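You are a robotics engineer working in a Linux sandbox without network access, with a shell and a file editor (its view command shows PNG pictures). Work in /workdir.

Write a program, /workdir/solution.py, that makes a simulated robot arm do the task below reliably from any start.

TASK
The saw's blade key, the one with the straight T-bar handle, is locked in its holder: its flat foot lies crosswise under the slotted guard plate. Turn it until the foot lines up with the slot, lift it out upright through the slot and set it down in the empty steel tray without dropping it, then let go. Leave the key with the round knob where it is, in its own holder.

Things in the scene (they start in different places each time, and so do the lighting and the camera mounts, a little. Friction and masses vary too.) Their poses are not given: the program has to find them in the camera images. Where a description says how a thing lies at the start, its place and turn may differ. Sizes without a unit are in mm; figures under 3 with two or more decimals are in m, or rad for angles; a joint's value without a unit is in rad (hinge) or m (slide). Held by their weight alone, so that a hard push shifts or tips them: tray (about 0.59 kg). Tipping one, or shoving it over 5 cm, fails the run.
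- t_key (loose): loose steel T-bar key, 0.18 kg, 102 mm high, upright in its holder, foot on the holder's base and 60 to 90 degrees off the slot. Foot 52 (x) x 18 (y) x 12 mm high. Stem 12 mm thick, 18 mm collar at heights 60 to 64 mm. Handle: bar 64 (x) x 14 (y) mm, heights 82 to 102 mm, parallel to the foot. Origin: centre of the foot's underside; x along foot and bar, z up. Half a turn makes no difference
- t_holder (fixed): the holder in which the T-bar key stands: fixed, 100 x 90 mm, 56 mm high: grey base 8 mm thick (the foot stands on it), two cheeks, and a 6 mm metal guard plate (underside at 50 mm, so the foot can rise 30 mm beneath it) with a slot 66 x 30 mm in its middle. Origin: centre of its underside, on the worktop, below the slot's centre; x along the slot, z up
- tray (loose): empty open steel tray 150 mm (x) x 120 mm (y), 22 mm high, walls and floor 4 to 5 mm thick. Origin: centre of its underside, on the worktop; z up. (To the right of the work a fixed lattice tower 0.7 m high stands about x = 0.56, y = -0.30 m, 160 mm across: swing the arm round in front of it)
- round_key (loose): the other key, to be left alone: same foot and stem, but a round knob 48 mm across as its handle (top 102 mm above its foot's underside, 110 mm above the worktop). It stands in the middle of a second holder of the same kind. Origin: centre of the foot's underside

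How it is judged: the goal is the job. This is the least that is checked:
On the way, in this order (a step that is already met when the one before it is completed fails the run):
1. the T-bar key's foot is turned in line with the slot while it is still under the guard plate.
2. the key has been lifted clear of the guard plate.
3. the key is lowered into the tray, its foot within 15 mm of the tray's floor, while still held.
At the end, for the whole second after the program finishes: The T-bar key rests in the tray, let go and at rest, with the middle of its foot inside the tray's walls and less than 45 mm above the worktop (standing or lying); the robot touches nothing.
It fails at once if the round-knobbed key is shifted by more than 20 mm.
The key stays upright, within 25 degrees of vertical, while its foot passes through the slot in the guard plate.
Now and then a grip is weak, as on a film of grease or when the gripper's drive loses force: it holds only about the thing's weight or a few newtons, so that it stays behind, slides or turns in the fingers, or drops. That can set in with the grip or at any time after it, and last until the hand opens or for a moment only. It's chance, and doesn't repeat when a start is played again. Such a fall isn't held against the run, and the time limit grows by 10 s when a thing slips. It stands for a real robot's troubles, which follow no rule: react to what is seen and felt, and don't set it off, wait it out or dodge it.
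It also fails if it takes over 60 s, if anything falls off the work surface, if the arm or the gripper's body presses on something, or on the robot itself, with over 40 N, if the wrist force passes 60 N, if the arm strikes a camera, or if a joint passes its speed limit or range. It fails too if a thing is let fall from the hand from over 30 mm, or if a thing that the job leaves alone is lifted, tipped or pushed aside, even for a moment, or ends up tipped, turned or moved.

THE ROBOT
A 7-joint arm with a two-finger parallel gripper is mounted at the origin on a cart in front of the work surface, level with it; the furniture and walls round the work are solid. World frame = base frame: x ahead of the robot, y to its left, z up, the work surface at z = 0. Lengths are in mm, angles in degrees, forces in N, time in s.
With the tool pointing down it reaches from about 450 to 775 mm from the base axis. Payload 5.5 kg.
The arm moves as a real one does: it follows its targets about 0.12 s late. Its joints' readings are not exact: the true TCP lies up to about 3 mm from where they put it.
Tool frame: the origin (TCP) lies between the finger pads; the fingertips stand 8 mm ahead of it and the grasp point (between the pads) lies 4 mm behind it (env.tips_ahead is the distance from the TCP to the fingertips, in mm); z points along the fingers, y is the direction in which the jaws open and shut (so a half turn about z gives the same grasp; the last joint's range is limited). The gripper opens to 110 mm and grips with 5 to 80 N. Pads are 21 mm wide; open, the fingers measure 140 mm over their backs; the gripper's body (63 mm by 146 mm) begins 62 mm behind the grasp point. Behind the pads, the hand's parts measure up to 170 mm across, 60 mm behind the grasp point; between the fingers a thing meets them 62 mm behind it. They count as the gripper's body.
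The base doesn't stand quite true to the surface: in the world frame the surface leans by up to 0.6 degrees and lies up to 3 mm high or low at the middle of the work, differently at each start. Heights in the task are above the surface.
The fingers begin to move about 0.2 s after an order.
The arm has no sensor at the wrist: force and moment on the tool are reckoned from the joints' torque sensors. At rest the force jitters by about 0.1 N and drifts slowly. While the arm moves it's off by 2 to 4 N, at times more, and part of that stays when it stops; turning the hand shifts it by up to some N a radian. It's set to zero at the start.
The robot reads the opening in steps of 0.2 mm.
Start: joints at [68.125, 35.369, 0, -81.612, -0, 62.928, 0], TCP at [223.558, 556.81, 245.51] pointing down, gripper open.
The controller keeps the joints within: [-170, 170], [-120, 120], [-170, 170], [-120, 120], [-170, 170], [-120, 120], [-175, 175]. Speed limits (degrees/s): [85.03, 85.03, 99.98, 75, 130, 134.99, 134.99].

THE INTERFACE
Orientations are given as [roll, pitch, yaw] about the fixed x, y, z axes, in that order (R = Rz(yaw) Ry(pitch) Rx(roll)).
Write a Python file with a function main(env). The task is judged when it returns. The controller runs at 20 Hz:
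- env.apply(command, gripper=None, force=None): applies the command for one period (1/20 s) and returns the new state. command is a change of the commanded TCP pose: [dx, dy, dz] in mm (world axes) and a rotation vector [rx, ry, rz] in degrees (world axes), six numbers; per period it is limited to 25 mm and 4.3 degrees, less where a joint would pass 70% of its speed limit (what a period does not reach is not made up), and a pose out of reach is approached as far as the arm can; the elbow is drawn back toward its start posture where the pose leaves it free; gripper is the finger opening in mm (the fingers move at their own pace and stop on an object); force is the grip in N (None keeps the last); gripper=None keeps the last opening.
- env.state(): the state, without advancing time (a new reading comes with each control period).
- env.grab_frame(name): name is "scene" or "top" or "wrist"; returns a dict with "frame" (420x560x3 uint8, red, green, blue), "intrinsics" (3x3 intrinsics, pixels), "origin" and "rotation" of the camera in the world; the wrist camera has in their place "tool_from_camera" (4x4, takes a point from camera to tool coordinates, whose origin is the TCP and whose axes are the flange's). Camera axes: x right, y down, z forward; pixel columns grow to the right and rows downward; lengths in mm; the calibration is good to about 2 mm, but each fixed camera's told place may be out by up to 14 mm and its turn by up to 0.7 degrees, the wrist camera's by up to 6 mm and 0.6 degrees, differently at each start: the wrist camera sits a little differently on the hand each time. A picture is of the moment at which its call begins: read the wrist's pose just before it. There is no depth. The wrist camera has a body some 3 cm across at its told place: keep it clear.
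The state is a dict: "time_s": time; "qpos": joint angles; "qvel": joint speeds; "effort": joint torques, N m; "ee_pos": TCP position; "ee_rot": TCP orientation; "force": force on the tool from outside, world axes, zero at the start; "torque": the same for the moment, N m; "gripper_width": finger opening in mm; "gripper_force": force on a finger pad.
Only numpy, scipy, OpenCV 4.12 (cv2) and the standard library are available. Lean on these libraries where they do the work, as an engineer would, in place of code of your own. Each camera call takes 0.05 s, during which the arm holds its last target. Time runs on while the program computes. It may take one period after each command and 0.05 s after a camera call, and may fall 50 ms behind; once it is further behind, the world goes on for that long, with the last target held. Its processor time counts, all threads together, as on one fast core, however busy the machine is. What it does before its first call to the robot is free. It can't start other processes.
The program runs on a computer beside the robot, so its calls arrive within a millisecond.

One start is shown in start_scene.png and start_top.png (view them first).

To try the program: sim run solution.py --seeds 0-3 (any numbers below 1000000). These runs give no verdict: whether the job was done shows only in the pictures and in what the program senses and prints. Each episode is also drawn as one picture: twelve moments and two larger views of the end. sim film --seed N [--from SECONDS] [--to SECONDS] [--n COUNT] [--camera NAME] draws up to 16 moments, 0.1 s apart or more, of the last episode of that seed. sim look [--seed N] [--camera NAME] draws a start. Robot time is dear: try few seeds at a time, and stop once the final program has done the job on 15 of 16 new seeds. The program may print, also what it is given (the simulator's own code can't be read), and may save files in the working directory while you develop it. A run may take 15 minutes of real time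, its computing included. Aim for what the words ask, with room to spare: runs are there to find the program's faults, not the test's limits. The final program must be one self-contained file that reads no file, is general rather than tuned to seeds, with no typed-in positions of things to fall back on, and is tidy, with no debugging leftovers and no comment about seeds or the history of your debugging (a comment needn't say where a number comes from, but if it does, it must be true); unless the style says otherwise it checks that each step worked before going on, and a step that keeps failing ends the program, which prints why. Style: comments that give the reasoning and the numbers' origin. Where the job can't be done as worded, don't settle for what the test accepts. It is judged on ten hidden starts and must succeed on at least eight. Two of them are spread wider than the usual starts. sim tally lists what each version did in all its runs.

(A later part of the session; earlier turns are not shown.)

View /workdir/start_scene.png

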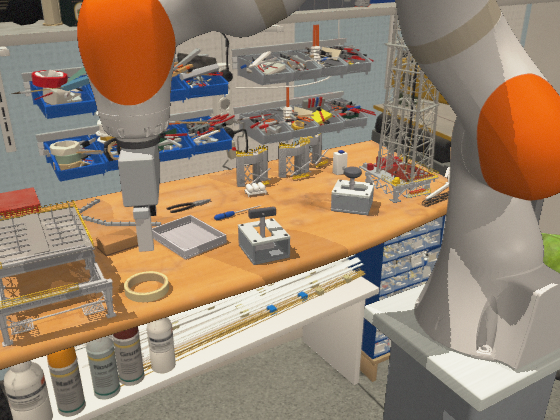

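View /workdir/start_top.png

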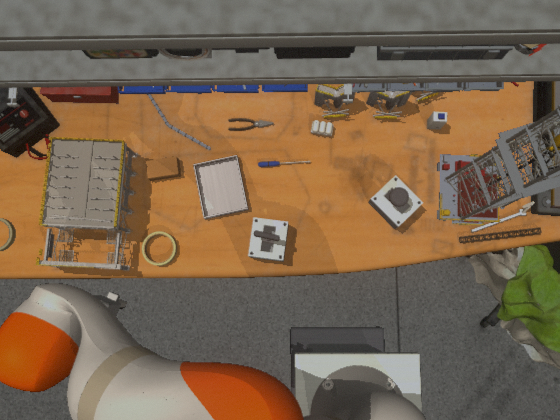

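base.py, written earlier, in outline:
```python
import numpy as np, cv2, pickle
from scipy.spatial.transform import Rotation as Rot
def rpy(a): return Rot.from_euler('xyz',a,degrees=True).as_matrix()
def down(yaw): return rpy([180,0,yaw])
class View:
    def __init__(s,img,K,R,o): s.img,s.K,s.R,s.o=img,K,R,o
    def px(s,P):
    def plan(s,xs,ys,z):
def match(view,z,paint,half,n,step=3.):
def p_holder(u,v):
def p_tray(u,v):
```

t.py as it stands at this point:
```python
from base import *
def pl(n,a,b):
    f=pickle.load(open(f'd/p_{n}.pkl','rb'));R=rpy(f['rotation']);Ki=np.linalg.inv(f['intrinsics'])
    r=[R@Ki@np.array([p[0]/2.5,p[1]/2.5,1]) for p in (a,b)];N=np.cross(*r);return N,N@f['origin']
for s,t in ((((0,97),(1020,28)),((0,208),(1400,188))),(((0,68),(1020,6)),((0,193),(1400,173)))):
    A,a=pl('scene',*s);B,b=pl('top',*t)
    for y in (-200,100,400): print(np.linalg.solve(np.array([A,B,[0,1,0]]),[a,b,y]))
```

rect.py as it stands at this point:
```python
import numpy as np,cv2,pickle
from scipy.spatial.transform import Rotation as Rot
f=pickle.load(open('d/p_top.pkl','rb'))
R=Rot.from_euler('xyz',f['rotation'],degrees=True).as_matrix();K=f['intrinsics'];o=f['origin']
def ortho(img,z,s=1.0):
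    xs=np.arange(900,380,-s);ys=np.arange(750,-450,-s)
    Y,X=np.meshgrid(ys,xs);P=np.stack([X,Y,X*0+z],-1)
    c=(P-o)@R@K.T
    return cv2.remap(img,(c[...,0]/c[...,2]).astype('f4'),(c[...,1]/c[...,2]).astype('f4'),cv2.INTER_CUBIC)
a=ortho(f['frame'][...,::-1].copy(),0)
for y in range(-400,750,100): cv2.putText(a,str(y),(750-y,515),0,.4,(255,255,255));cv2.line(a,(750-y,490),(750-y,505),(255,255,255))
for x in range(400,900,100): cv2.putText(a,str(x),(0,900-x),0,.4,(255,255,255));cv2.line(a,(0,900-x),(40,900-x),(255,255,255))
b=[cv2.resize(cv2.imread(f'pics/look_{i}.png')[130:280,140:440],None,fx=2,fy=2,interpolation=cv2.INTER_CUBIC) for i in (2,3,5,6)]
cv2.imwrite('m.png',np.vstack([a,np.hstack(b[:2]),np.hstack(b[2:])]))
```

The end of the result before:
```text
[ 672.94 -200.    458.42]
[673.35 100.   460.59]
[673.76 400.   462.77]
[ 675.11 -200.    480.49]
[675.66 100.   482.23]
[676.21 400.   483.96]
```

```bash
cd /workdir; python3 -c "
import pickle,cv2,numpy as np
fr=pickle.load(open('d/w_9049.pkl','rb'))[0]
im=[f['frame'][...,::-1] for s,f in fr]
c=[im[0][115:275,190:350],im[1][115:305,180:370],im[2][115:305,190:380],im[3][120:290,200:370]]
c=[cv2.resize((255*(x/255.)**0.6).astype('u1'),(640,640),interpolation=cv2.INTER_CUBIC) for x in c]
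cv2.imwrite('m.png',np.vstack([np.hstack(c[:2]),np.hstack(c[2:])]))
print(im[2][180:290:10,250], im[2][230,200:340:4,0])
"
```

View /workdir/m.png

```text
[[32 24 23]
 [42 39 42]
 [42 40 39]
 [36 37 36]
 [34 33 35]
 [36 34 38]
 [37 31 36]
 [33 32 34]
 [38 36 38]
 [35 33 34]
 [35 32 31]] [ 34  27  30  89 103 102 104 104 104 100  41  37  37  38  40  32  73  64
  69  70  66  71  70  67  71  68  69  65  68  67 107  88 104 105 101]
```

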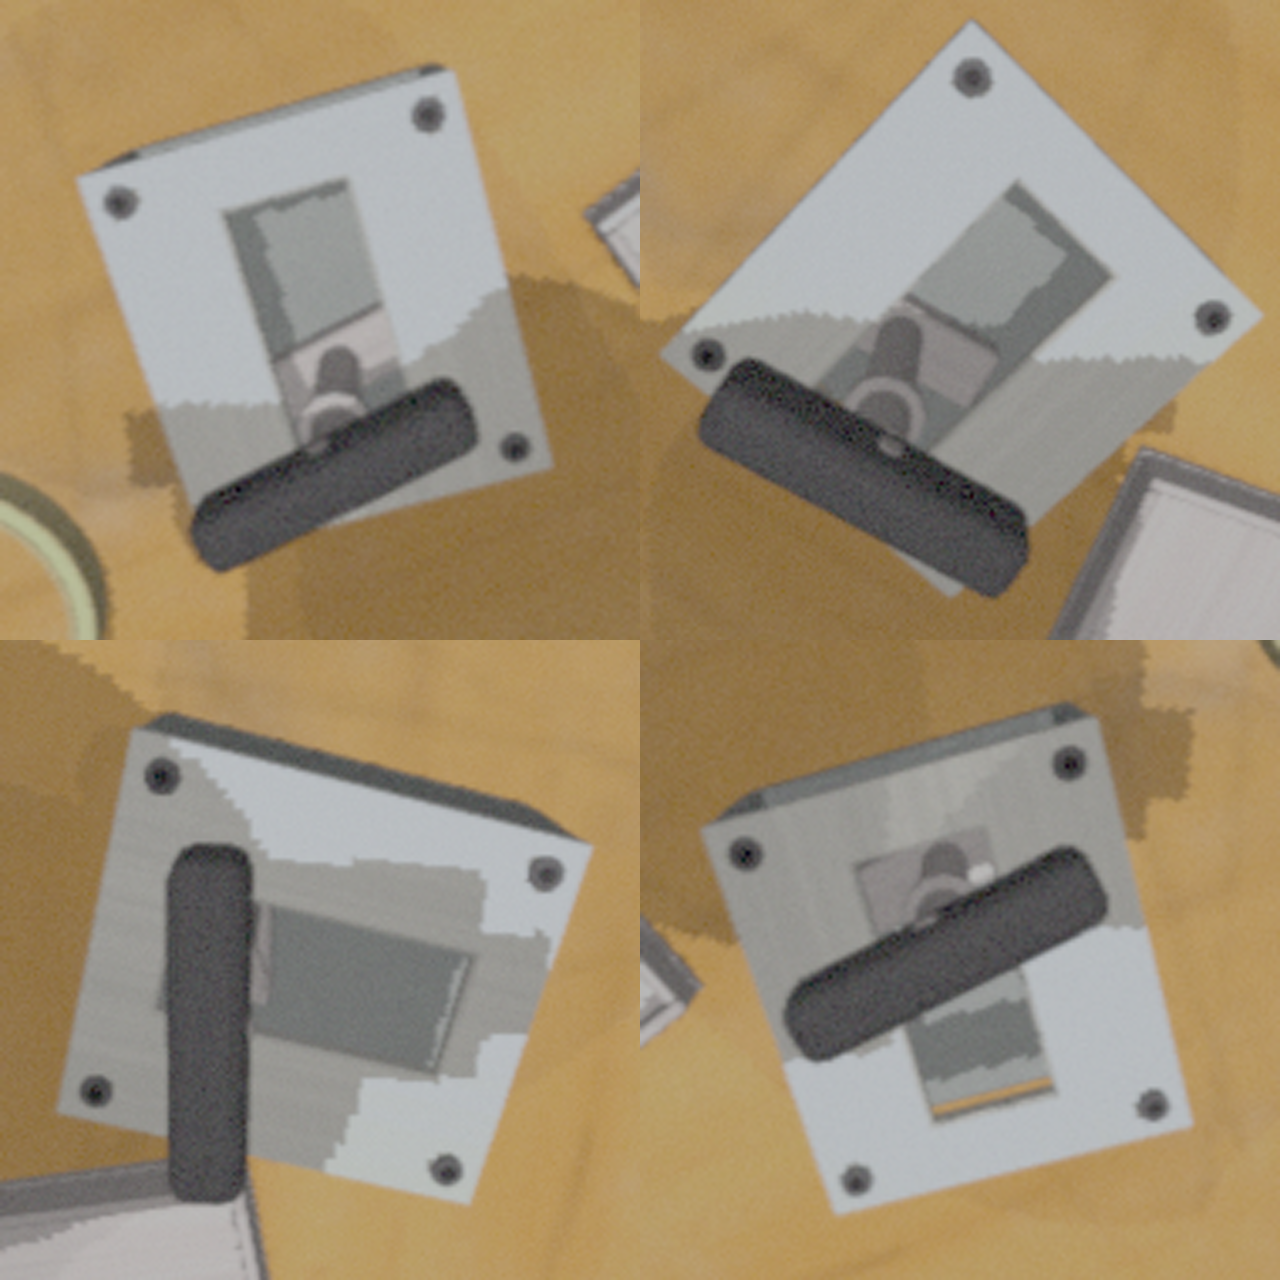

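```bash
cd /workdir; cat > t.py <<'E'
from base import *
from scipy.optimize import least_squares
fr,H,T,o,log=pickle.load(open('d/w_9049.pkl','rb'));h=H[o]
def view(s,f,c=np.zeros(6)):
    M=f['tool_from_camera'];R=rpy(s['ee_rot'])
    return View(f['frame'],f['intrinsics'],R@M[:3,:3]@Rot.from_rotvec(c[3:],degrees=True).as_matrix(),s['ee_pos']+R@(M[:3,3]+c[:3]))
# hand-seeded screw pixels for this offline measurement only
seed=[[(220,165),(297,143),(318,227)],[(278,138),(350,209),(200,220)],[(238,155),(352,184),(322,272),(218,249)],[(234,177),(314,153),(336,243),(257,263)]]
obs=[]
for k in range(4):
    g=fr[k][1]['frame'].astype('f4').mean(2)
    for u,v in seed[k]:
        for _ in range(4):
            U,V=np.meshgrid(np.arange(-7,8)+round(u),np.arange(-7,8)+round(v));p=g[V,U]
            w=np.clip(np.percentile(p,60)*.75-p,0,None)*(np.hypot(U-u,V-v)<6.5);u,v=(U*w).sum()/w.sum(),(V*w).sum()/w.sum()
        obs.append((k,u,v))
def scr(x): return np.array([[a*x[10],b*x[11],0] for a in(-1,1) for b in(-1,1)])@rpy([x[12],x[13],x[3]]).T+x[:3]
def res(x):
    V=[view(*fr[k],x[4:10]) for k in range(4)];r=[]
    for k,u,v in obs:
        d=V[k].px(scr(x))-[u,v];r+=list(d[np.argmin((d**2).sum(1))]/.2)
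    return np.r_[r,x[4:7]/3.5,x[7:10]/.35,(x[2]-56)/3.5,x[12:]/.4]
r=least_squares(res,[h[0],h[1],56,h[2],0,0,0,0,0,0,42,37,0,0]);x=r.x;print(h,x,r.fun*.2)
out=[]
for k in range(4):
    v=view(*fr[k],x[4:10]);g=np.arange(-60,60.1,.2);X,Y=np.meshgrid(g,g)
    P=np.stack([X,Y,X*0],-1)@rpy([x[12],x[13],x[3]]).T+x[:3]
    im=cv2.remap(v.img,v.px(P).astype('f4'),None,cv2.INTER_CUBIC)[...,::-1].copy()
    im=(255*(im/255.)**0.6).astype('u1')
    cv2.rectangle(im,(50,75),(550,525),(0,0,255));cv2.rectangle(im,(135,225),(465,375),(0,0,255));out.append(im)
cv2.imwrite('m.png',np.vstack([np.hstack(out[:2]),np.hstack(out[2:])]))
F=np.array([l['force'] for l in log]);print(np.abs(F[:,2]).max())
E
python3 t.py
```

View /workdir/m.png

```text
(np.float64(508.0), np.float64(361.0), np.float64(170.0), np.float64(0.761161744594574)) [512.58 365.65  59.99 171.13  -1.17   2.48   3.99  -0.06   0.13   0.08  42.23  37.19  -0.16  -0.34] [-0.05  0.01  0.09 -0.01 -0.    0.15 -0.14 -0.08 -0.04  0.03  0.07 -0.06  0.01  0.07  0.08  0.08  0.08  0.04  0.07 -0.07 -0.02 -0.02 -0.09 -0.03 -0.02 -0.06
 -0.03 -0.03 -0.07  0.14  0.23 -0.03  0.08  0.04  0.23 -0.08 -0.17]
2.473931432246614
```

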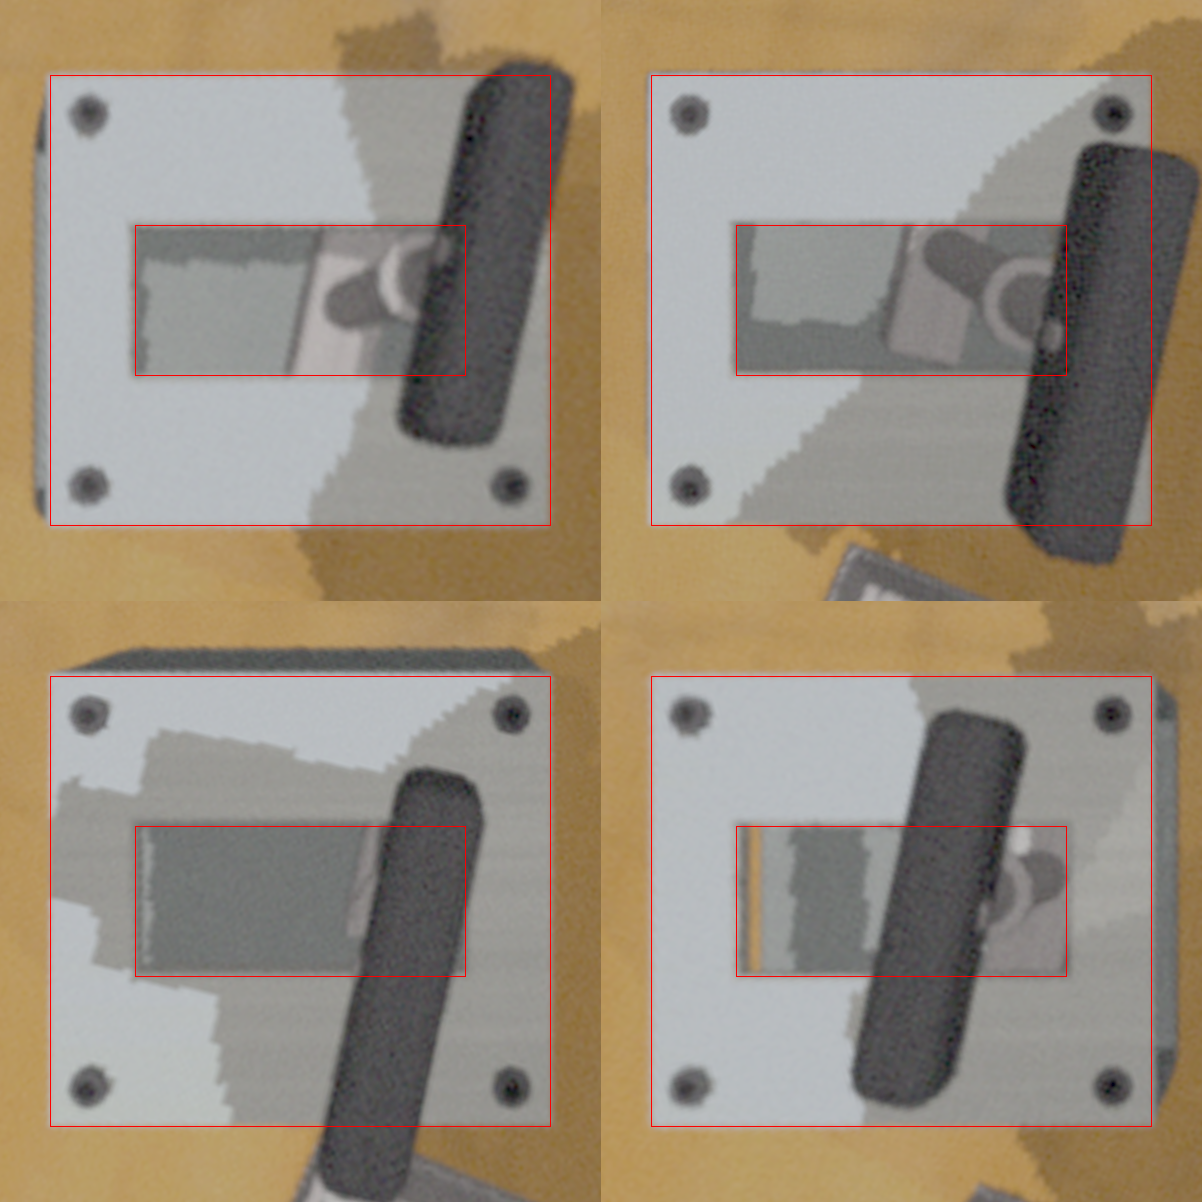

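```bash
cd /workdir; cat > solution.py <<'E'
"""Unlock the saw's T-bar key, lift it out through the slot and set it down in the tray.

The top camera finds the two holders and the tray to a few centimetres.  Two wrist
pictures of the guard plate's screws then fix both the holder's pose and the wrist
camera's mounting error, and the key's outline is fitted in the same pictures.  While
the key is held, the jaw opening and the wrist camera watch for slips; a key that has
slipped or fallen is looked for again and gripped anew wherever it lies.

Lengths are in mm, angles in degrees, forces in N.  Poses are 4x4 matrices.
"""
import itertools

import cv2
import numpy as np
from scipy.interpolate import PchipInterpolator
from scipy.optimize import least_squares
from scipy.spatial.transform import Rotation, Slerp

cv2.setNumThreads(1)        # processor time of all threads counts, so more gain nothing

# ---- Sizes from the task's description ----
PERIOD = 0.05
BASE_TOP, PLATE_TOP = 8.0, 56.0
PLATE_HALF, SLOT_HALF = np.array([50.0, 45.0]), np.array([33.0, 15.0])
TRAY_HALF, TRAY_RIM, TRAY_FLOOR = np.array([75.0, 60.0]), 22.0, 4.5
BAR_HEIGHT, BAR_WIDTH, STEM_WIDTH = 92.0, 14.0, 12.0      # BAR_HEIGHT: its axis above the foot
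KNOB_TOP, KNOB_RADIUS = 110.0, 24.0
TIPS_AHEAD = 8.0
TOWER_SIDE = -220.0         # y of the tower's near side: centre -300, 160 across

# ---- Sizes measured with the robot's own sensors ----
# Screw heads on the guard plate, in the holder's frame: from a fit of four wrist pictures.
SCREWS = np.array([[x, y, PLATE_TOP] for x in (-42.0, 42.0) for y in (-37.0, 37.0)])
# The shelf over the bench ends in a rail; its lower front edge, triangulated from the
# two fixed cameras, is level with the arm's wrist when the key is lifted.
RAIL_X, RAIL_Z = 673.0, 460.0
WRIST_BEHIND_TCP = 275.0    # from the start's joint angles and TCP with 420 and 400 mm links
WRIST_ROOM = 100.0          # the wrist touches the rail from 80 mm; 20 mm are to spare

# ---- Choices ----
GRIP = 25.0                 # ten times the key's 1.8 N, yet it gives before the 60 N wrist limit
MAX_TWIST = 150.0           # last joint, of 175
SLIP = 4.0                  # a key that has moved this far in the fingers has slipped
TIME_LIMIT, SLIP_TIME = 60.0, 10.0
UP = np.array([0.0, 0.0, 1.0])


class Failure(Exception):
    """The job cannot go on."""


class Retry(Exception):
    """This go at the key went wrong: let go, look for the key and grip it anew."""


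# ======================================================================== geometry

def rpy(angles):
    return Rotation.from_euler("xyz", angles, degrees=True).as_matrix()


def rotvec(vector):
    return cv2.Rodrigues(np.radians(np.asarray(vector, float)))[0]


def pose(position=(0, 0, 0), rotation=np.eye(3)):
    matrix = np.eye(4)
    matrix[:3, :3], matrix[:3, 3] = rotation, position
    return matrix


def level(position, yaw):
    """Pose of a thing that stands upright."""
    return pose(position, rotvec([0, 0, yaw]))


def pointing_down(position, yaw):
    return pose(position, rpy([180, 0, yaw]))


def place(frame, points):
    return np.asarray(points) @ frame[:3, :3].T + frame[:3, 3]


def local(frame, points):
    return (np.asarray(points) - frame[:3, 3]) @ frame[:3, :3]


def shifted(frame, offset):
    return pose(frame[:3, 3] + offset, frame[:3, :3])


def at_height(frame, z):
    return shifted(frame, UP * (z - frame[2, 3]))


def turned(frame, vector, pivot):
    """The frame, turned by a world rotation vector about a world point."""
    rotation = rotvec(vector)
    return pose(pivot - rotation @ pivot, rotation) @ frame


def wrap(angle, period=360.0):
    return (angle + period / 2) % period - period / 2


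def heading(vector):
    return np.degrees(np.arctan2(vector[1], vector[0]))


def yaw_of(frame):
    return heading(frame[:3, 0])


def tilt_of(frame):
    return np.degrees(np.arccos(np.clip(frame[2, 2], -1, 1)))


def swing(source, target):
    """The shortest rotation vector that takes one direction into another."""
    return Rotation.align_vectors([target], [source])[0].as_rotvec(degrees=True)


def box(xs, ys, zs):
    return np.array(list(itertools.product(xs, ys, zs)), float)


def key_parts():
    """Corner points of the key's convex parts: bar, stem, collar, foot.

    In the pictures the bar has an oval section and chamfered ends.
    """
    turn = np.linspace(0, 2 * np.pi, 16, endpoint=False)
    cos, sin, one = np.cos(turn), np.sin(turn), np.ones(16)
    bar = np.vstack([np.c_[x * one, 7 * k * cos, BAR_HEIGHT + 10 * k * sin]
                     for x, k in ((-32, 0.75), (-29.5, 1), (29.5, 1), (32, 0.75))])

    def cylinder(radius, *heights):
        return np.vstack([np.c_[radius * cos, radius * sin, z * one] for z in heights])

    return [bar, cylinder(6, 12, 82), cylinder(9, 60, 64), box((-26, 26), (-9, 9), (0, 12))]


KEY_PARTS = key_parts()
KEY_POINTS = np.vstack(KEY_PARTS)
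BAR_CENTRE = UP * BAR_HEIGHT


def lowest(key):
    return place(key, KEY_POINTS)[:, 2].min()


def finger_boxes(opening):
    """The two fingers in the tool frame: 21 wide, 15 thick, from the tips to the body."""
    return [box((-10.5, 10.5), (side * opening / 2, side * (opening / 2 + 15)), (TIPS_AHEAD, -66))
            for side in (-1, 1)]


# ======================================================================== vision

class Picture:
    """An image with its camera's pose; a wrist picture also knows where the hand was."""

    def __init__(self, frame, camera, tool=None, opening=None):
        self.image, self.intrinsics = frame["frame"], frame["intrinsics"]
        self.camera, self.tool, self.opening = camera, tool, opening
        # On a log scale an edge is as strong in shadow as in light; the offset tames the noise.
        self.log = cv2.GaussianBlur(np.log(self.image.astype(np.float32) + 15), (0, 0), 0.7)
        self.light = self.log.max(axis=2)           # the bar is dark in every channel
        self.blue = self.image[..., 2].astype(np.float32)       # bright on metal, dark on wood

    def project(self, points):
        rays = local(self.camera, points) @ self.intrinsics.T
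        return rays[..., :2] / rays[..., 2:]

    def plan(self, layer, centre, half, step):
        """A layer as seen from straight above, on the level square round the centre."""
        offsets = np.arange(-(half // step), half // step + 1) * step
        x, y = np.meshgrid(offsets, offsets)
        points = centre + np.dstack([x, y, 0 * x])
        return sample(layer, self.project(points)), points

    def shows(self, pixels):
        """Which pixels lie in the image and clear of the hand."""
        height, width = self.light.shape
        # The gripper's body, 63 wide and 66 behind the TCP, hides the image's last rows.
        last_row = min(height, self.project(place(self.tool, [-31.5, 0, -66]))[1]) - 8
        seen = (pixels > 4).all(axis=1) & (pixels < (width - 4, last_row)).all(axis=1)
        for finger in finger_boxes(self.opening):
            seen &= ~inside(self.project(place(self.tool, finger)), pixels, 4)
        return seen


def sample(layer, pixels):
    return cv2.remap(layer, pixels.astype(np.float32), None, cv2.INTER_LINEAR,
                     borderMode=cv2.BORDER_REPLICATE)


def hull_of(corners):
    """Indices of the convex hull of some pixels, its edges, their lengths and outward normals."""
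    ring = cv2.convexHull(corners.astype(np.float32), returnPoints=False).ravel()
    edges = corners[np.roll(ring, -1)] - corners[ring]
    lengths = np.linalg.norm(edges, axis=1) + 1e-9
    return ring, lengths, np.c_[edges[:, 1], -edges[:, 0]] / lengths[:, None]


def inside(corners, pixels, margin):
    ring, _, normals = hull_of(corners)
    return (pixels @ normals.T - (corners[ring] * normals).sum(axis=1)).max(axis=1) < margin


def pattern_peaks(image, step, half, paint, turns, count, spacing):
    """Best places of a pattern in a plan view, as (score, (row, column), yaw).

    paint(u, v) gives the pattern and the area it covers in the pattern's own axes.  The
    score is the normalised correlation over that area, so the lighting does not matter.
    """
    offsets = np.arange(-(half // step), half // step + 1) * step
    x, y = np.meshgrid(offsets, offsets)
    image = image - image.mean()
    scores = []
    for yaw in np.radians(turns):
        pattern, area = paint(np.abs(x * np.cos(yaw) + y * np.sin(yaw)),
                              np.abs(y * np.cos(yaw) - x * np.sin(yaw)))
        weight = (area / area.sum()).astype(np.float32)
        pattern = (pattern - pattern[area].mean()) / pattern[area].std()
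        mean, square, product = (
            cv2.filter2D(source, -1, kernel.astype(np.float32), borderType=cv2.BORDER_REPLICATE)
            for source, kernel in ((image, weight), (image ** 2, weight), (image, weight * pattern)))
        scores.append(product / np.sqrt(np.maximum(square - mean ** 2, 25)))    # noise floor
    best, which = np.max(scores, axis=0), np.argmax(scores, axis=0)
    peaks = []
    for _ in range(count):
        row, column = np.unravel_index(best.argmax(), best.shape)
        peaks.append((best[row, column], (row, column), turns[which[row, column]]))
        cv2.circle(best, (int(column), int(row)), int(spacing / step), -1, -1)
    return peaks


def paint_holder(u, v):
    """A bright plate with a dark slot, key and screws, on darker wood."""
    plate = (u < PLATE_HALF[0]) & (v < PLATE_HALF[1])
    dark = ((u < SLOT_HALF[0]) & (v < SLOT_HALF[1])) | (np.hypot(u, v) < 22)
    dark |= np.hypot(u - SCREWS[-1, 0], v - SCREWS[-1, 1]) < 4
    return 1.0 * (plate & ~dark), (u < PLATE_HALF[0] + 10) & (v < PLATE_HALF[1] + 10)


def paint_tray(u, v):
    return (1.0 * ((u < TRAY_HALF[0]) & (v < TRAY_HALF[1])),
            (u < TRAY_HALF[0] + 12) & (v < TRAY_HALF[1] + 12))


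def find_things(picture, paint, height, centre, half, step, turns, count=1):
    """Poses of the best matches of a thing whose painted face lies at the given height."""
    image, points = picture.plan(picture.blue, np.array([*centre[:2], height]), half, step)
    size = 115 if paint is paint_tray else 82           # half the pattern's diagonal
    peaks = pattern_peaks(image, step, size, paint, turns, count, 90)
    # The things score about 0.7 to 0.9, the best of the clutter under 0.5.
    return [level(points[index] - UP * height, yaw) for score, index, yaw in peaks if score > 0.55]


def knob_likeness(picture, holder):
    """How far a disc of the knob's size above this holder is one even, dark patch."""
    centre = holder[:3, 3] + UP * (KNOB_TOP - 4)
    image, _ = picture.plan(picture.light, centre, 30, 2.0)
    disc = cv2.getStructuringElement(cv2.MORPH_ELLIPSE, (19, 19))       # 38 mm across
    return -cv2.dilate(image, disc)[11:-11, 11:-11].min()


def survey(picture):
    """Rough poses of the T-bar key's holder, the other holder and the tray."""
    middle, half = np.array([500.0, 150.0]), 450        # covers the arm's reach over the bench
    every_turn = np.arange(0, 180, 7.5)
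    holders = find_things(picture, paint_holder, PLATE_TOP, middle, half, 4.0, every_turn, 2)
    trays = find_things(picture, paint_tray, TRAY_RIM, middle, half, 4.0, every_turn)
    if len(holders) < 2 or not trays:
        raise Failure(f"the top camera shows {len(holders)} of 2 holders and {len(trays)} of 1 tray")
    holders.sort(key=lambda holder: knob_likeness(picture, holder))
    return holders[0], holders[1], trays[0]


def find_screws(picture, rough):
    """The holder as this wrist picture shows it, and {screw number: pixel} of those in view."""
    turns = yaw_of(rough) + np.arange(-12, 13, 3.0)
    found = find_things(picture, paint_holder, PLATE_TOP, rough[:3, 3], 110, 2.0, turns)
    if not found:
        return rough, {}
    screws = {}
    for number, guess in enumerate(place(found[0], SCREWS)):
        image, points = picture.plan(picture.light, guess, 12, 0.5)
        # A head is 8 mm across: closing with a wider disc paints it over, but not the bar.
        disc = cv2.getStructuringElement(cv2.MORPH_ELLIPSE, (21, 21))
        darkness = cv2.morphologyEx(image, cv2.MORPH_BLACKHAT, disc)
        spots = (darkness > 0.4 * darkness[12:-12, 12:-12].max()).astype(np.uint8)
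        count, labels, stats, _ = cv2.connectedComponentsWithStats(spots)
        for label in range(1, count):
            across = stats[label, [cv2.CC_STAT_WIDTH, cv2.CC_STAT_HEIGHT]] * 0.5
            weight = darkness * (labels == label)
            centre = np.tensordot(weight, points, 2) / weight.sum()
            if (np.abs(across - 7) <= 2.5).all() and weight.max() > 0.3 \
                    and np.linalg.norm(centre - guess) < 7:
                screws[number] = picture.project(centre)
    return found[0], screws


def calibrate(pictures, sightings, rough, told_mount):
    """The holder's pose and the wrist camera's true mounting, from the screws' pixels.

    A mounting error turns with the hand and the holder does not, so pictures at two
    yaws tell them apart.  Also returns the median pixel error.
    """
    def unpack(x):
        holder = pose(rough[:3, 3] + x[:3], rotvec(x[3:6]) @ rough[:3, :3])
        return holder, told_mount @ pose(x[6:9], rotvec(x[9:12]))

    def pixel_errors(x):
        holder, mount = unpack(x)
        errors = []
        for picture, screws in zip(pictures, sightings):
            picture.camera = picture.tool @ mount
            pixels = picture.project(place(holder, SCREWS))
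            errors += [pixels[number] - pixel for number, pixel in screws.items()]
        return np.ravel(errors)

    # Expected sizes of the unknowns: the task's bounds on the surface and the mounting,
    # taken as about two standard deviations; the holder's place and yaw are left free.
    spread = np.array([100, 100, 3, 0.3, 0.3, 100, 3, 3, 3, 0.3, 0.3, 0.3])
    fit = least_squares(lambda x: np.r_[pixel_errors(x) / 0.3, x / spread], np.zeros(12))
    fit = least_squares(lambda x: np.r_[pixel_errors(x) / 0.3, x / spread], fit.x,
                        loss="soft_l1", f_scale=2)
    return *unpack(fit.x), np.median(np.abs(pixel_errors(fit.x)))


def outline(picture, key, holder, part_count):
    """Visible points of the key's outline: world points, pixels, normals, part numbers."""
    corners = [place(key, part) for part in KEY_PARTS[:part_count]]
    flat = [picture.project(part) for part in corners]
    rows = []
    for number, (solid, image) in enumerate(zip(corners, flat)):
        ring, lengths, normals = hull_of(image)
        ends = np.cumsum(lengths)
        along = np.arange(1.5, ends[-1], 3.0)           # a point every 3 pixels
        edge = np.searchsorted(ends, along)
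        share = ((ends[edge] - along) / lengths[edge])[:, None]
        points = share * solid[ring[edge]] + (1 - share) * solid[np.roll(ring, -1)[edge]]
        pixels = picture.project(points)
        keep = np.ones(len(points), bool)
        for other in range(part_count):
            if number not in (0, other):                # the dark bar shows against steel too
                keep &= ~inside(flat[other], pixels, 1.5)
        rows.append(np.c_[points, pixels, normals[edge], np.full(len(points), number)][keep])
    rows = np.vstack(rows)
    # What lies below the guard plate's top may be hidden by the plate.
    points, eye = local(holder, rows[:, :3]), local(holder, picture.camera[:3, 3])
    crossing = np.abs(points + (eye - points) * (PLATE_TOP - points[:, 2:]) / (eye[2] - points[:, 2:]))
    hidden = (points[:, 2] < PLATE_TOP - 3) & (crossing[:, :2] < PLATE_HALF + 2).all(axis=1) \
        & (crossing[:, :2] > SLOT_HALF - 2).any(axis=1)
    rows = rows[picture.shows(rows[:, 3:5]) & ~hidden]
    return rows[:, :3], rows[:, 3:5], rows[:, 5:7], rows[:, 7]


def find_edges(picture, pixels, normals, parts, reach):
    """Offset along each normal to the likeliest edge, and its strength from 0 to 1."""
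    steps = np.arange(-reach - 1, reach + 1.25, 0.5)
    lines = pixels[:, None] + steps[:, None] * normals[:, None]
    light, colour = sample(picture.light, lines), sample(picture.log, lines)
    # The bar is darker than whatever lies behind it; steel may be lighter or darker.
    contrast = np.where((parts == 0)[:, None], light[:, 4:] - light[:, :-4],
                        np.abs(colour[:, 4:] - colour[:, :-4]).max(axis=2))
    steps = steps[2:-2]
    contrast = np.clip(contrast, 0, None)
    best = (contrast * (1 - 0.5 * (steps / reach) ** 2)).argmax(axis=1)
    peak = contrast * (np.abs(steps - steps[best][:, None]) <= 1) + 1e-6
    peak = np.clip(peak - 0.6 * peak.max(axis=1, keepdims=True), 0, None)
    strength = np.clip(contrast[np.arange(len(best)), best] / 0.35, 0, 1)
    return peak @ steps / peak.sum(axis=1), strength


def fit_key(pictures, key, holder, spread, part_count=4, reaches=(7, 5, 3, 2, 2)):
    """Pull the key's outline onto the edges in the pictures (reweighted Gauss-Newton).

    spread says how far the key may be expected to shift along and turn about its own
    axes, at the bar's centre.
    """
    total, stiffness = np.zeros(6), 1 / np.square(np.asarray(spread, float))
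    for reach in reaches:
        lhs, rhs = np.diag(stiffness), -stiffness * total
        for picture in pictures:
            points, pixels, normals, parts = outline(picture, key, holder, part_count)
            if not len(points):
                continue
            offsets, strength = find_edges(picture, pixels, normals, parts, reach)
            pull = np.column_stack([((picture.project(points + axis) - pixels) * normals).sum(axis=1)
                                    for axis in key[:3, :3].T])
            slope = np.c_[pull, np.radians(np.cross(local(key, points) - BAR_CENTRE, pull))]
            weight = strength ** 2 / (1 + (offsets / (0.4 * reach)) ** 2)
            lhs += slope.T @ (slope * weight[:, None])
            rhs += slope.T @ (offsets * weight)
        change = np.linalg.solve(lhs, rhs)
        total += change
        key = key @ pose(BAR_CENTRE + change[:3], rotvec(change[3:])) @ pose(-BAR_CENTRE)
    return key


def support(pictures, key, holder, part_count=4, reach=1.5):
    """Share of the bar's outline, and of the steel parts', that lies on an edge."""
    found, counted = np.zeros(2), np.zeros(2)
    for picture in pictures:
        _, pixels, normals, parts = outline(picture, key, holder, part_count)
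        if len(pixels):
            steel = (parts > 0).astype(int)
            found += np.bincount(steel, find_edges(picture, pixels, normals, parts, reach)[1], 2)
            counted += np.bincount(steel, minlength=2)
    return found / np.maximum(counted, 25)              # a few lucky points prove nothing


def bar_candidates(pictures, centre, half, heights, count):
    """Upright keys at the places where every picture shows a dark bar at the same height."""
    step = 2.0
    offsets = np.arange(-20, 21) * step
    x, y = np.meshgrid(offsets, offsets)
    kernels = {}
    for yaw in np.arange(0, 180, 12.0):
        cos, sin = np.cos(np.radians(yaw)), np.sin(np.radians(yaw))
        u, v = np.abs(x * cos + y * sin), np.abs(y * cos - x * sin)
        core, rim = (u < 30) & (v < 7), (u < 40) & (v < 16) & ((u > 34) | (v > 10))
        kernels[yaw] = (rim / rim.sum() - core / core.sum()).astype(np.float32)
    peaks = []
    for height in heights:
        plans = [picture.plan(picture.light, np.array([*centre[:2], height]), half, step)
                 for picture in pictures]
        image = np.max([plan for plan, _ in plans], axis=0)
        scores = np.array([cv2.filter2D(image, -1, kernel) for kernel in kernels.values()])
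        best = scores.max(axis=0)
        for row, column in np.argwhere((best == cv2.dilate(best, np.ones((15, 15)))) & (best > 0.15)):
            yaw = list(kernels)[scores[:, row, column].argmax()]
            peaks.append((best[row, column], level(plans[0][1][row, column] - BAR_CENTRE, yaw)))
    keys = []
    for _, key in sorted(peaks, key=lambda peak: -peak[0]):
        if all(np.linalg.norm(key[:3, 3] - other[:3, 3]) > 25 for other in keys):
            keys.append(key)
    return keys[:count]


def find_standing_key(pictures, holder):
    """The T-bar key standing in this holder, or None."""
    height = holder[2, 3] + BASE_TOP + BAR_HEIGHT
    for key in bar_candidates(pictures, holder[:3, 3], 70, [height], 2):
        key = fit_key(pictures, key, holder, (10, 10, 0.5, 0.01, 0.01, 10), part_count=1)
        if support(pictures, key, holder, 1)[0] > 0.7 and stem_in_slot(key, holder):
            return key
    return None


def find_loose_key(pictures, holder, centre):
    """The T-bar key in any attitude near the centre, or None.

    The bar is fitted first.  That leaves the key's roll about the bar, which is the one,
    of those that keep the key above the bench, that the steel parts' edges bear out best.
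    """
    bench = holder[2, 3]
    heights = bench + np.arange(8, PLATE_TOP + BAR_HEIGHT + 8, 10)
    best, best_score = None, 0
    for bar in bar_candidates(pictures, centre, 190, heights, 6):
        bar = fit_key(pictures, bar, holder, (10, 10, 10, 0.01, 15, 10), part_count=1)
        if support(pictures, bar, holder, 1)[0] < 0.45:
            continue
        pivot = place(bar, BAR_CENTRE)
        rolls = [turned(bar, bar[:3, 0] * roll, pivot) for roll in np.arange(-180, 180, 7.5)]
        rolls = [key for key in rolls if lowest(key) > bench - 10]
        rolls.sort(key=lambda key: -support(pictures, key, holder, reach=3)[1])
        for key in rolls[:3]:
            key = fit_key(pictures, key, holder, (5, 5, 5, 10, 10, 10), reaches=(5, 3, 2, 2))
            bar_share, steel_share = support(pictures, key, holder)
            if bar_share > 0.6 and steel_share > 0.35 and bar_share + steel_share > best_score:
                best, best_score = key, bar_share + steel_share
    return best


def stem_in_slot(key, holder):
    """Whether the key's foot is down in the holder, so that it must leave by the slot."""
    foot, bar = local(holder, place(key, [UP * 0, BAR_CENTRE]))
    if not foot[2] < PLATE_TOP - 6 < bar[2] - 10:
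        return False
    crossing = foot + (bar - foot) * (PLATE_TOP - 3 - foot[2]) / (bar[2] - foot[2])
    return bool((np.abs(crossing[:2]) < SLOT_HALF + 3).all())


# ======================================================================== the arm

def twist(tool):
    """About the last joint's angle at this pose: zero with the camera facing outward."""
    return wrap(heading(tool[:3, 3]) + 180 - yaw_of(tool))


def leaned(tool, pivot):
    """The pose, leaned about a point of the tool frame just enough for the wrist to clear
    the rail and the tower.  Over most of the bench that is not at all.
    """
    for _ in range(3):
        centre, wrist = place(tool, [pivot, -UP * WRIST_BEHIND_TCP])
        # Under the rail the wrist may go further, along the 45 degree tangent to its room.
        x_limit = max(RAIL_X - WRIST_ROOM, RAIL_X + RAIL_Z - np.sqrt(2) * WRIST_ROOM - wrist[2])
        shift = np.array([min(x_limit - wrist[0], 0), max(TOWER_SIDE + WRIST_ROOM - wrist[1], 0), 0])
        if not shift.any():
            break
        tool = turned(tool, np.degrees(np.cross(UP, shift) / (wrist[2] - centre[2])), centre)
    return tool


class Arm:
    """Smooth moves of the tool, and wrist pictures."""

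    def __init__(self, env):
        self.env = env
        self.state = env.state()
        self.target = self.tool
        self.mount = None       # the wrist camera's pose on the hand
        self.held = None        # width of what the jaws should be holding

    @property
    def tool(self):
        return pose(self.state["ee_pos"], rpy(self.state["ee_rot"]))

    def step(self, target, **gripper):
        turn = Rotation.from_matrix(target[:3, :3] @ self.target[:3, :3].T).as_rotvec(degrees=True)
        self.state = self.env.apply([*(target[:3, 3] - self.target[:3, 3]), *turn], **gripper)
        self.target = target
        if self.held and self.state["gripper_width"] < self.held - 4:
            self.held = None
            raise Retry("the key slid out of the fingers")

    def settle(self):
        """Wait until the arm, which follows 0.12 s late, has come to rest."""
        for count in range(20):
            self.step(self.target)
            if count and np.abs(self.state["qvel"]).max() < 0.5:
                break

    def order_jaws(self, opening):
        self.held = None
        self.step(self.target, gripper=opening, force=GRIP)

    def jaws(self, opening):
        """Move the fingers and wait until they stand; they start 0.2 s after the order."""
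        self.order_jaws(opening)
        widths = []
        while len(widths) < 7 or (np.ptp(widths[-3:]) > 0.3 and len(widths) < 50):
            self.step(self.target)
            widths.append(self.state["gripper_width"])
        return widths[-1]

    def path(self, goals, speed, pivot):
        """One pose a period through the goals, starting and ending gently.

        The pivot, a point of the tool frame, follows the path.  The hand turns the way
        round that keeps the last joint within its range.
        """
        frames = [self.target] + [leaned(goal, pivot) for goal in goals]
        points = np.array([place(frame, pivot) for frame in frames])
        yaws = np.array([heading(frame[:3, 3]) + 180 - twist(frame) for frame in frames])
        tilts = Rotation.from_matrix([rotvec([0, 0, -yaw]) @ frame[:3, :3]
                                      for frame, yaw in zip(frames, yaws)])
        # Peak rates that keep the joints under the 70% at which commands are cut short.
        spans = np.max([np.linalg.norm(np.diff(points, axis=0), axis=1) / speed,
                        np.abs(np.diff(yaws)) / 80,
                        np.degrees((tilts[1:] * tilts[:-1].inv()).magnitude()) / 35,
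                        np.full(len(goals), 0.15)], axis=0)
        knots = np.r_[0, np.cumsum(spans)]
        ramp = 6                                        # periods to speed up and to slow down
        rates = np.convolve(np.ones(int(np.ceil(knots[-1] / PERIOD))), np.hanning(ramp + 2)[1:-1])
        times = np.minimum(np.cumsum(rates) / rates.sum(), 1) * knots[-1]
        course = PchipInterpolator(knots, np.c_[points, yaws])(times)
        for (*point, yaw), tilt in zip(course, Slerp(knots, tilts)(times).as_matrix()):
            rotation = rotvec([0, 0, yaw]) @ tilt
            yield leaned(pose(point - rotation @ pivot, rotation), pivot)

    def move(self, *goals, speed=240.0, pivot=np.zeros(3), stop_force=None):
        """Go through the goals.  With stop_force, stop where the vertical force has changed
        by that much, and return True.
        """
        for _ in range(3):
            forces = [self.state["force"][2]]
            for target in itertools.chain(self.path(goals, speed, pivot), [None] * 3):
                self.step(self.target if target is None else target)
                forces.append(self.state["force"][2])
                # A touch builds up force at once; the reading's own error drifts slowly.
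                if stop_force and abs(forces[-1] - np.median(forces[-12:])) > stop_force:
                    self.step(self.tool)
                    self.settle()
                    return True
            self.settle()
            miss = np.linalg.inv(self.target) @ self.tool
            if np.linalg.norm(miss[:3, 3]) < 2 and np.trace(miss[:3, :3]) > 2.9997:     # 1 degree
                return False
            # The controller cut some commands short: carry on from where the arm is.
            self.target, goals = self.tool, goals[-1:]
        raise Failure(f"the arm does not reach {np.round(goals[-1][:3, 3])}")

    def look(self):
        self.state = self.env.state()
        frame = self.env.grab_frame("wrist")
        if self.mount is None:
            self.mount = np.array(frame["tool_from_camera"])
        return Picture(frame, self.tool @ self.mount, self.tool, self.state["gripper_width"])


# ======================================================================== the job

class Job:
    def __init__(self, env):
        self.arm = Arm(env)
        frame = env.grab_frame("top")
        top = Picture(frame, pose(frame["origin"], rpy(frame["rotation"])))
        self.holder, self.other_holder, self.tray = survey(top)
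        self.in_hand = None     # the held key's pose in the tool frame
        self.seen_in_hand = None
        self.deadline = TIME_LIMIT

    def say(self, message):
        print(f"{self.arm.state['time_s']:5.1f} s  {message}")

    def run(self):
        key = self.measure()
        for _ in range(5):
            try:
                self.pick(key)
                if stem_in_slot(key, self.holder):
                    self.unlock()
                    self.lift_out()
                self.carry()
                self.set_down()
                self.check_tray()
                self.say("done: the key rests in the tray")
                return
            except Retry as reason:
                self.say(reason)
                key = self.search()
        raise Failure("five goes at the key went wrong")

    # ---- looking

    def grip_yaw(self, position, yaw, turn=0.0):
        """Of the two hand yaws that give the same grip, the better one for a turn to come."""
        def cost(candidate):
            sweep = candidate + np.linspace(0, turn, 5)
            first = twist(pointing_down(position, candidate))
            overrun = max(abs(first), abs(first - turn)) - MAX_TWIST
            # The camera juts out 92 mm along the tool's -x.
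            by_tower = TOWER_SIDE + 30 - (position[1] - 92 * np.sin(np.radians(sweep)).max())
            return abs(first - twist(self.arm.target)) + 100 * max(overrun, 0) + 5 * max(by_tower, 0)
        return min((yaw, yaw + 180), key=cost)

    def viewpoint(self, point, height, yaw):
        """An upright hand above a point, or as near to it as the reach and the furniture allow."""
        x = min(point[0], RAIL_X - WRIST_ROOM)
        y = max(point[1], TOWER_SIDE + WRIST_ROOM)
        x = max(x, np.sqrt(max(430 ** 2 - y ** 2, 0)))  # the elbow folds no closer than 410
        return pointing_down([x, y, height], yaw)

    def measure(self):
        """Measure the holder, the camera's mounting and the key from above the holder."""
        arm = self.arm
        for _ in range(2):
            rough = self.holder
            yaw = self.grip_yaw(rough[:3, 3], yaw_of(rough))
            yaw = min((yaw, yaw + 180), key=lambda y: abs(twist(pointing_down(rough[:3, 3], y))))
            arm.move(self.viewpoint(rough[:3, 3], 170, yaw), speed=330)
            pictures = [arm.look()]
            holder, screws = find_screws(pictures[0], rough)
            key = find_standing_key(pictures, holder)
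            if key is not None:
                break
            self.say("no T-bar key in this holder: trying the other")
            self.holder, self.other_holder = self.other_holder, self.holder
        else:
            raise Failure("the wrist camera finds the T-bar key in neither holder")

        # The second picture is taken at the gripping yaw, 60 to 90 degrees from the first.
        sightings = [screws]
        yaw = self.grip_yaw(key[:3, 3], yaw_of(key), wrap(yaw_of(holder) - yaw_of(key), 180))
        told_mount = arm.mount
        for height, extra_turn in ((145, 0), (170, 40), (155, 80)):
            side = np.sign(twist(pointing_down(key[:3, 3], yaw)))
            arm.move(self.viewpoint(key[:3, 3], height, yaw + side * extra_turn))
            pictures.append(arm.look())
            sightings.append(find_screws(pictures[-1], holder)[1])
            if sum(len(screws) >= 2 for screws in sightings) < 2 or sum(map(len, sightings)) < 5:
                continue
            self.holder, mount, error = calibrate(pictures, sightings, holder, told_mount)
            key = find_standing_key(pictures, self.holder)
            if error < 0.5 and key is not None:
                break
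        else:
            raise Failure("the wrist pictures of the holder and the key do not agree")
        arm.mount = mount
        # The top camera's error is much the same all over the bench.
        correction = self.holder[:3, 3] - rough[:3, 3]
        self.tray, self.other_holder = shifted(self.tray, correction), shifted(self.other_holder, correction)
        self.say(f"holder at {np.round(self.holder[:3, 3])}, key "
                 f"{wrap(yaw_of(key) - yaw_of(self.holder), 180):.0f} degrees off the slot")
        return key

    def search(self):
        """Let go, rise, and find the key from two viewpoints above where it was last."""
        arm = self.arm
        arm.step(arm.tool)
        centre = arm.tool[:3, 3]
        arm.jaws(40)
        arm.move(shifted(arm.target, -40 * arm.target[:3, 2]))
        arm.order_jaws(110)
        pictures = []
        for turn in (0, 50, 100):
            yaw = yaw_of(arm.target) + (np.sign(twist(arm.target)) * 50 if turn == 50 else 50 * (turn > 0))
            arm.move(self.viewpoint(centre, 200, yaw))
            pictures.append(arm.look())
            if len(pictures) > 1:
                key = find_loose_key(pictures[-2:], self.holder, centre)
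                if key is not None:
                    self.say(f"key found at {np.round(key[:3, 3])}, {tilt_of(key):.0f} degrees from upright")
                    return key
        raise Failure("the key is nowhere to be seen")

    def look_in_hand(self):
        """The key's pose in the tool frame as the wrist camera shows it now."""
        picture = self.arm.look()
        # Between flat pads the key can only slide along them and turn about the jaws' axis.
        fits = [fit_key([picture], picture.tool @ shifted(self.in_hand, UP * slide), self.holder,
                        (3, 1, 5, 0.01, 2, 0.01), reaches=(5, 3, 2)) for slide in (0, 7, 14)]
        key = max(fits, key=lambda fit: support([picture], fit, self.holder) @ (1, 0.3))
        return np.linalg.inv(picture.tool) @ key

    def slip(self):
        """How far the key's bar has moved in the fingers since it was gripped."""
        moved = place(self.look_in_hand(), BAR_CENTRE) - place(self.seen_in_hand, BAR_CENTRE)
        return moved

    # ---- handling

    def key_pose(self):
        return self.arm.target @ self.in_hand

    def move_key(self, *keys, **options):
        """Move the held key through these poses, its foot following the path."""
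        from_key = np.linalg.inv(self.in_hand)
        return self.arm.move(*(key @ from_key for key in keys), pivot=self.in_hand[:3, 3], **options)

    def pick(self, key):
        arm = self.arm
        turn = wrap(yaw_of(self.holder) - yaw_of(key), 180)
        yaw = self.grip_yaw(key[:3, 3], yaw_of(key), turn)
        grip = pointing_down(place(key, BAR_CENTRE) - UP * 6, yaw)
        arm.order_jaws(44)
        arm.move(shifted(grip, UP * 38))
        if arm.move(grip, speed=70, stop_force=10):
            raise Retry("the fingers met something on the way down to the key")
        width = arm.jaws(0)
        if abs(width - BAR_WIDTH) > 4:
            raise Retry(f"the fingers closed to {width:.1f} mm, which is not the key")
        arm.held = width
        # The pads centre the key between them and square it to them.
        seen = np.linalg.inv(arm.tool) @ key
        bar = place(seen, BAR_CENTRE) * (1, 0, 1)
        axis = seen[:3, 2] * (1, 0, 1) / np.linalg.norm(seen[:3, 2] * (1, 0, 1))
        rotation = np.column_stack([np.cross([0, -1, 0], axis), [0, -1, 0], axis])
        self.in_hand = pose(bar - axis * BAR_HEIGHT, rotation)
        self.seen_in_hand = self.look_in_hand()
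        self.say(f"gripped, {width:.1f} mm wide")

    def unlock(self):
        """Raise the foot off the base, bring it under the slot's middle and turn it in line."""
        key = self.key_pose()
        height = self.holder[2, 3] + BASE_TOP + 10      # of the 30 mm that it can rise
        yaw = yaw_of(key) + wrap(yaw_of(self.holder) - yaw_of(key), 180)
        centred = level([*self.holder[:2, 3], height], yaw_of(key))
        if self.move_key(at_height(key, height), centred, level(centred[:3, 3], yaw), speed=60, stop_force=12):
            raise Retry("the key jammed while it was turned")
        self.say(f"turned {self.slip()}")

    def lift_out(self):
        key = level(self.key_pose()[:3, 3], yaw_of(self.key_pose()))
        if self.move_key(at_height(key, self.holder[2, 3] + PLATE_TOP + 25), speed=60, stop_force=8):
            raise Retry("the foot caught under the guard plate")
        self.say(f"lifted {self.slip()}")

    def carry(self):
        key = self.key_pose()
        goal = level([*self.tray[:2, 3], key[2, 3]], yaw_of(key))
        self.move_key(at_height(key, 135), at_height(goal, 135), at_height(goal, 40))
        self.say(f"carried {self.slip()}")

    def set_down(self):
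        key = level(self.key_pose()[:3, 3], yaw_of(self.key_pose()))
        floor = self.tray[2, 3] + TRAY_FLOOR
        self.move_key(at_height(key, floor + 12), speed=50, stop_force=8)
        touched = self.move_key(at_height(key, floor - 10), speed=12, stop_force=4)
        self.say(f"down {touched} {self.key_pose()[2, 3] - floor}")
        self.arm.jaws(44)
        self.arm.move(shifted(self.arm.target, UP * 60))

    def check_tray(self):
        self.arm.jaws(110)
        self.arm.look()


def main(env):
    try:
        Job(env).run()
    except Failure as reason:
        print("stopped:", reason)
E
cat > t.py <<'E'
from solution import *
import pickle,time
np.set_printoptions(precision=2,suppress=True,linewidth=160)
f=pickle.load(open('d/p_top.pkl','rb'))
import solution
op=solution.pattern_peaks
def pp(*a):
    r=op(*a[:5],a[5]+1,a[6]);print('   scores',[round(float(x[0]),2) for x in r]);return r[:-1]
solution.pattern_peaks=pp
for n in [f'pics/look_{i}.png' for i in range(1,7)]+['start_top.png']:
    f['frame']=cv2.imread(n)[...,::-1].copy();t=time.time();P=Picture(f,pose(f['origin'],rpy(f['rotation'])))
    r=survey(P);print([np.r_[x[:2,3],yaw_of(x)] for x in r],[round(float(knob_likeness(P,h)),2) for h in r[:2]],time.time()-t)
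fr,H,T,o,log=pickle.load(open('d/w_9049.pkl','rb'));h=H[o]
P=[]
for s,f in fr:
    tool=pose(s['ee_pos'],rpy(s['ee_rot']));P.append(Picture(f,tool@f['tool_from_camera'],tool,s['gripper_width']))
rough=level([h[0],h[1],0],h[2])
for ids in ((0,1),(1,2),(2,3),(0,1,2,3)):
    pp_=[P[i] for i in ids]
    for p in pp_: p.camera=p.tool@f['tool_from_camera']
    t=time.time();S=[find_screws(p,rough) for p in pp_];t1=time.time()
    ho,m,e=calibrate(pp_,[s[1] for s in S],S[0][0],f['tool_from_camera']);t2=time.time()
    k=find_standing_key(pp_,ho);t3=time.time()
    k2=find_loose_key(pp_,ho,ho[:3,3]);t4=time.time()
    print([len(s[1]) for s in S],ho[:3,3],yaw_of(ho),m[:3,3],e,local(ho,k[:3,3]),yaw_of(k),support(pp_,k,ho),np.diff([t,t1,t2,t3,t4]))
    print('  loose',local(ho,k2[:3,3]),yaw_of(k2),tilt_of(k2),support(pp_,k2,ho))
out=[]
for p in pp_:
    im=cv2.resize((255*(p.image[...,::-1]/255.)**.6).astype('u1'),None,fx=4,fy=4,interpolation=cv2.INTER_CUBIC)
    _,px,n,pa=outline(p,k,ho,4)
    for q,m in zip(px,n):
        q=(q+.5)*4-.5;cv2.line(im,tuple(q.round().astype(int)),tuple((q+4*m).round().astype(int)),(0,0,255))
    c=(px.mean(0)*4).astype(int);out.append(im[c[1]-280:c[1]+280,c[0]-280:c[0]+280])
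cv2.imwrite('m.png',np.vstack([np.hstack(out[:2]),np.hstack(out[2:])]))
E
python3 t.py
```

View /workdir/m.png

```text
   scores [0.88, 0.86, 0.46]
   scores [0.84, 0.56]
[array([420.,  90.,  30.]), array([524. , 362. ,   7.5]), array([ 500., -102.,    0.])] [-5.16, -4.61] 2.5044004917144775
   scores [0.83, 0.75, 0.47]
   scores [0.82, 0.51]
[array([560.,  34., 150.]), array([428., 154., 135.]), array([480., 310., 165.])] [-5.1, -4.62] 2.023277521133423
   scores [0.81, 0.79, 0.45]
   scores [0.89, 0.57]
[array([500. , 210. ,   7.5]), array([532. , 362. , 157.5]), array([516., -34.,   0.])] [-5.23, -4.56] 1.9602346420288086
   scores [0.87, 0.79, 0.47]
   scores [0.92, 0.57]
[array([528.,   2., 150.]), array([480. , 154. , 172.5]), array([496., 294.,   0.])] [-5.23, -4.66] 1.9266910552978516
   scores [0.89, 0.83, 0.48]
   scores [0.83, 0.52]
[array([476., 290., 165.]), array([532., -38., 135.]), array([412. ,  90. , 172.5])] [-5.32, -4.63] 1.7781875133514404
   scores [0.8, 0.71, 0.45]
   scores [0.86, 0.54]
[array([500. , 374. , 172.5]), array([492., -74., 165.]), array([428., 230.,  15.])] [-5.23, -4.68] 2.4665908813476562
   scores [0.84, 0.82, 0.47]
   scores [0.78, 0.51]
[array([420. , 226. , 172.5]), array([512., -98.,  45.]), array([560. , 350. ,   7.5])] [-4.96, -4.65] 1.8804931640625
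   scores [0.52, 0.18]
   scores [0.52, 0.25]
[0, 0] [508. 361.   0.] 170.0 [ -76.71   -5.79 -129.26] nan [19.75 -4.61  8.85] 94.8680504953881 [0.84 0.6 ] [0.28 0.01 0.06 2.91]
  loose [-49.75 -24.74  37.21] 81.88571204157434 60.659498696648015 [0.87 0.63]
   scores [0.52, 0.25]
   scores [0.59, 0.32]
[0, 4] [514.8  365.13   4.5 ] 171.24173156675423 [ -76.49   -5.79 -124.93] 0.05938071907199571 [19.93 -1.92  8.48] 93.3848774079798 [0.83 0.46] [0.31 0.04 0.06 2.63]
  loose [21.52 -6.66 13.54] 93.02184026235156 2.271193168379693 [0.89 0.53]
   scores [0.59, 0.32]
   scores [0.6, 0.26]
[4, 4] [512.43 365.76   4.64] 171.17104469738786 [ -77.35   -3.81 -124.96] 0.02385756544181561 [19.86 -2.63  8.42] 93.37680453597766 [0.99 0.3 ] [0.33 0.02 0.1  2.38]
  loose [43.77  1.29 10.96] 93.41409440865533 15.140553137618811 [0.99 0.48]
   scores [0.52, 0.18]
   scores [0.52, 0.25]
   scores [0.59, 0.32]
   scores [0.6, 0.26]
[0, 0, 4, 4] [512.43 365.76   4.64] 171.17104316741666 [ -77.35   -3.81 -124.96] 0.02385899140884362 [19.9  -2.52  8.66] 93.50510009270894 [0.97 0.59] [0.69 0.04 0.07 2.75]
  loose [21.05 -4.11  9.07] 93.38706346162394 1.2407468008430642 [0.95 0.61]
numpy/_core/fromnumeric.py:3860: RuntimeWarning: Mean of empty slice.
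  return _methods._mean(a, axis=axis, dtype=dtype,
numpy/_core/_methods.py:144: RuntimeWarning: invalid value encountered in scalar divide
  ret = ret.dtype.type(ret / rcount)
```

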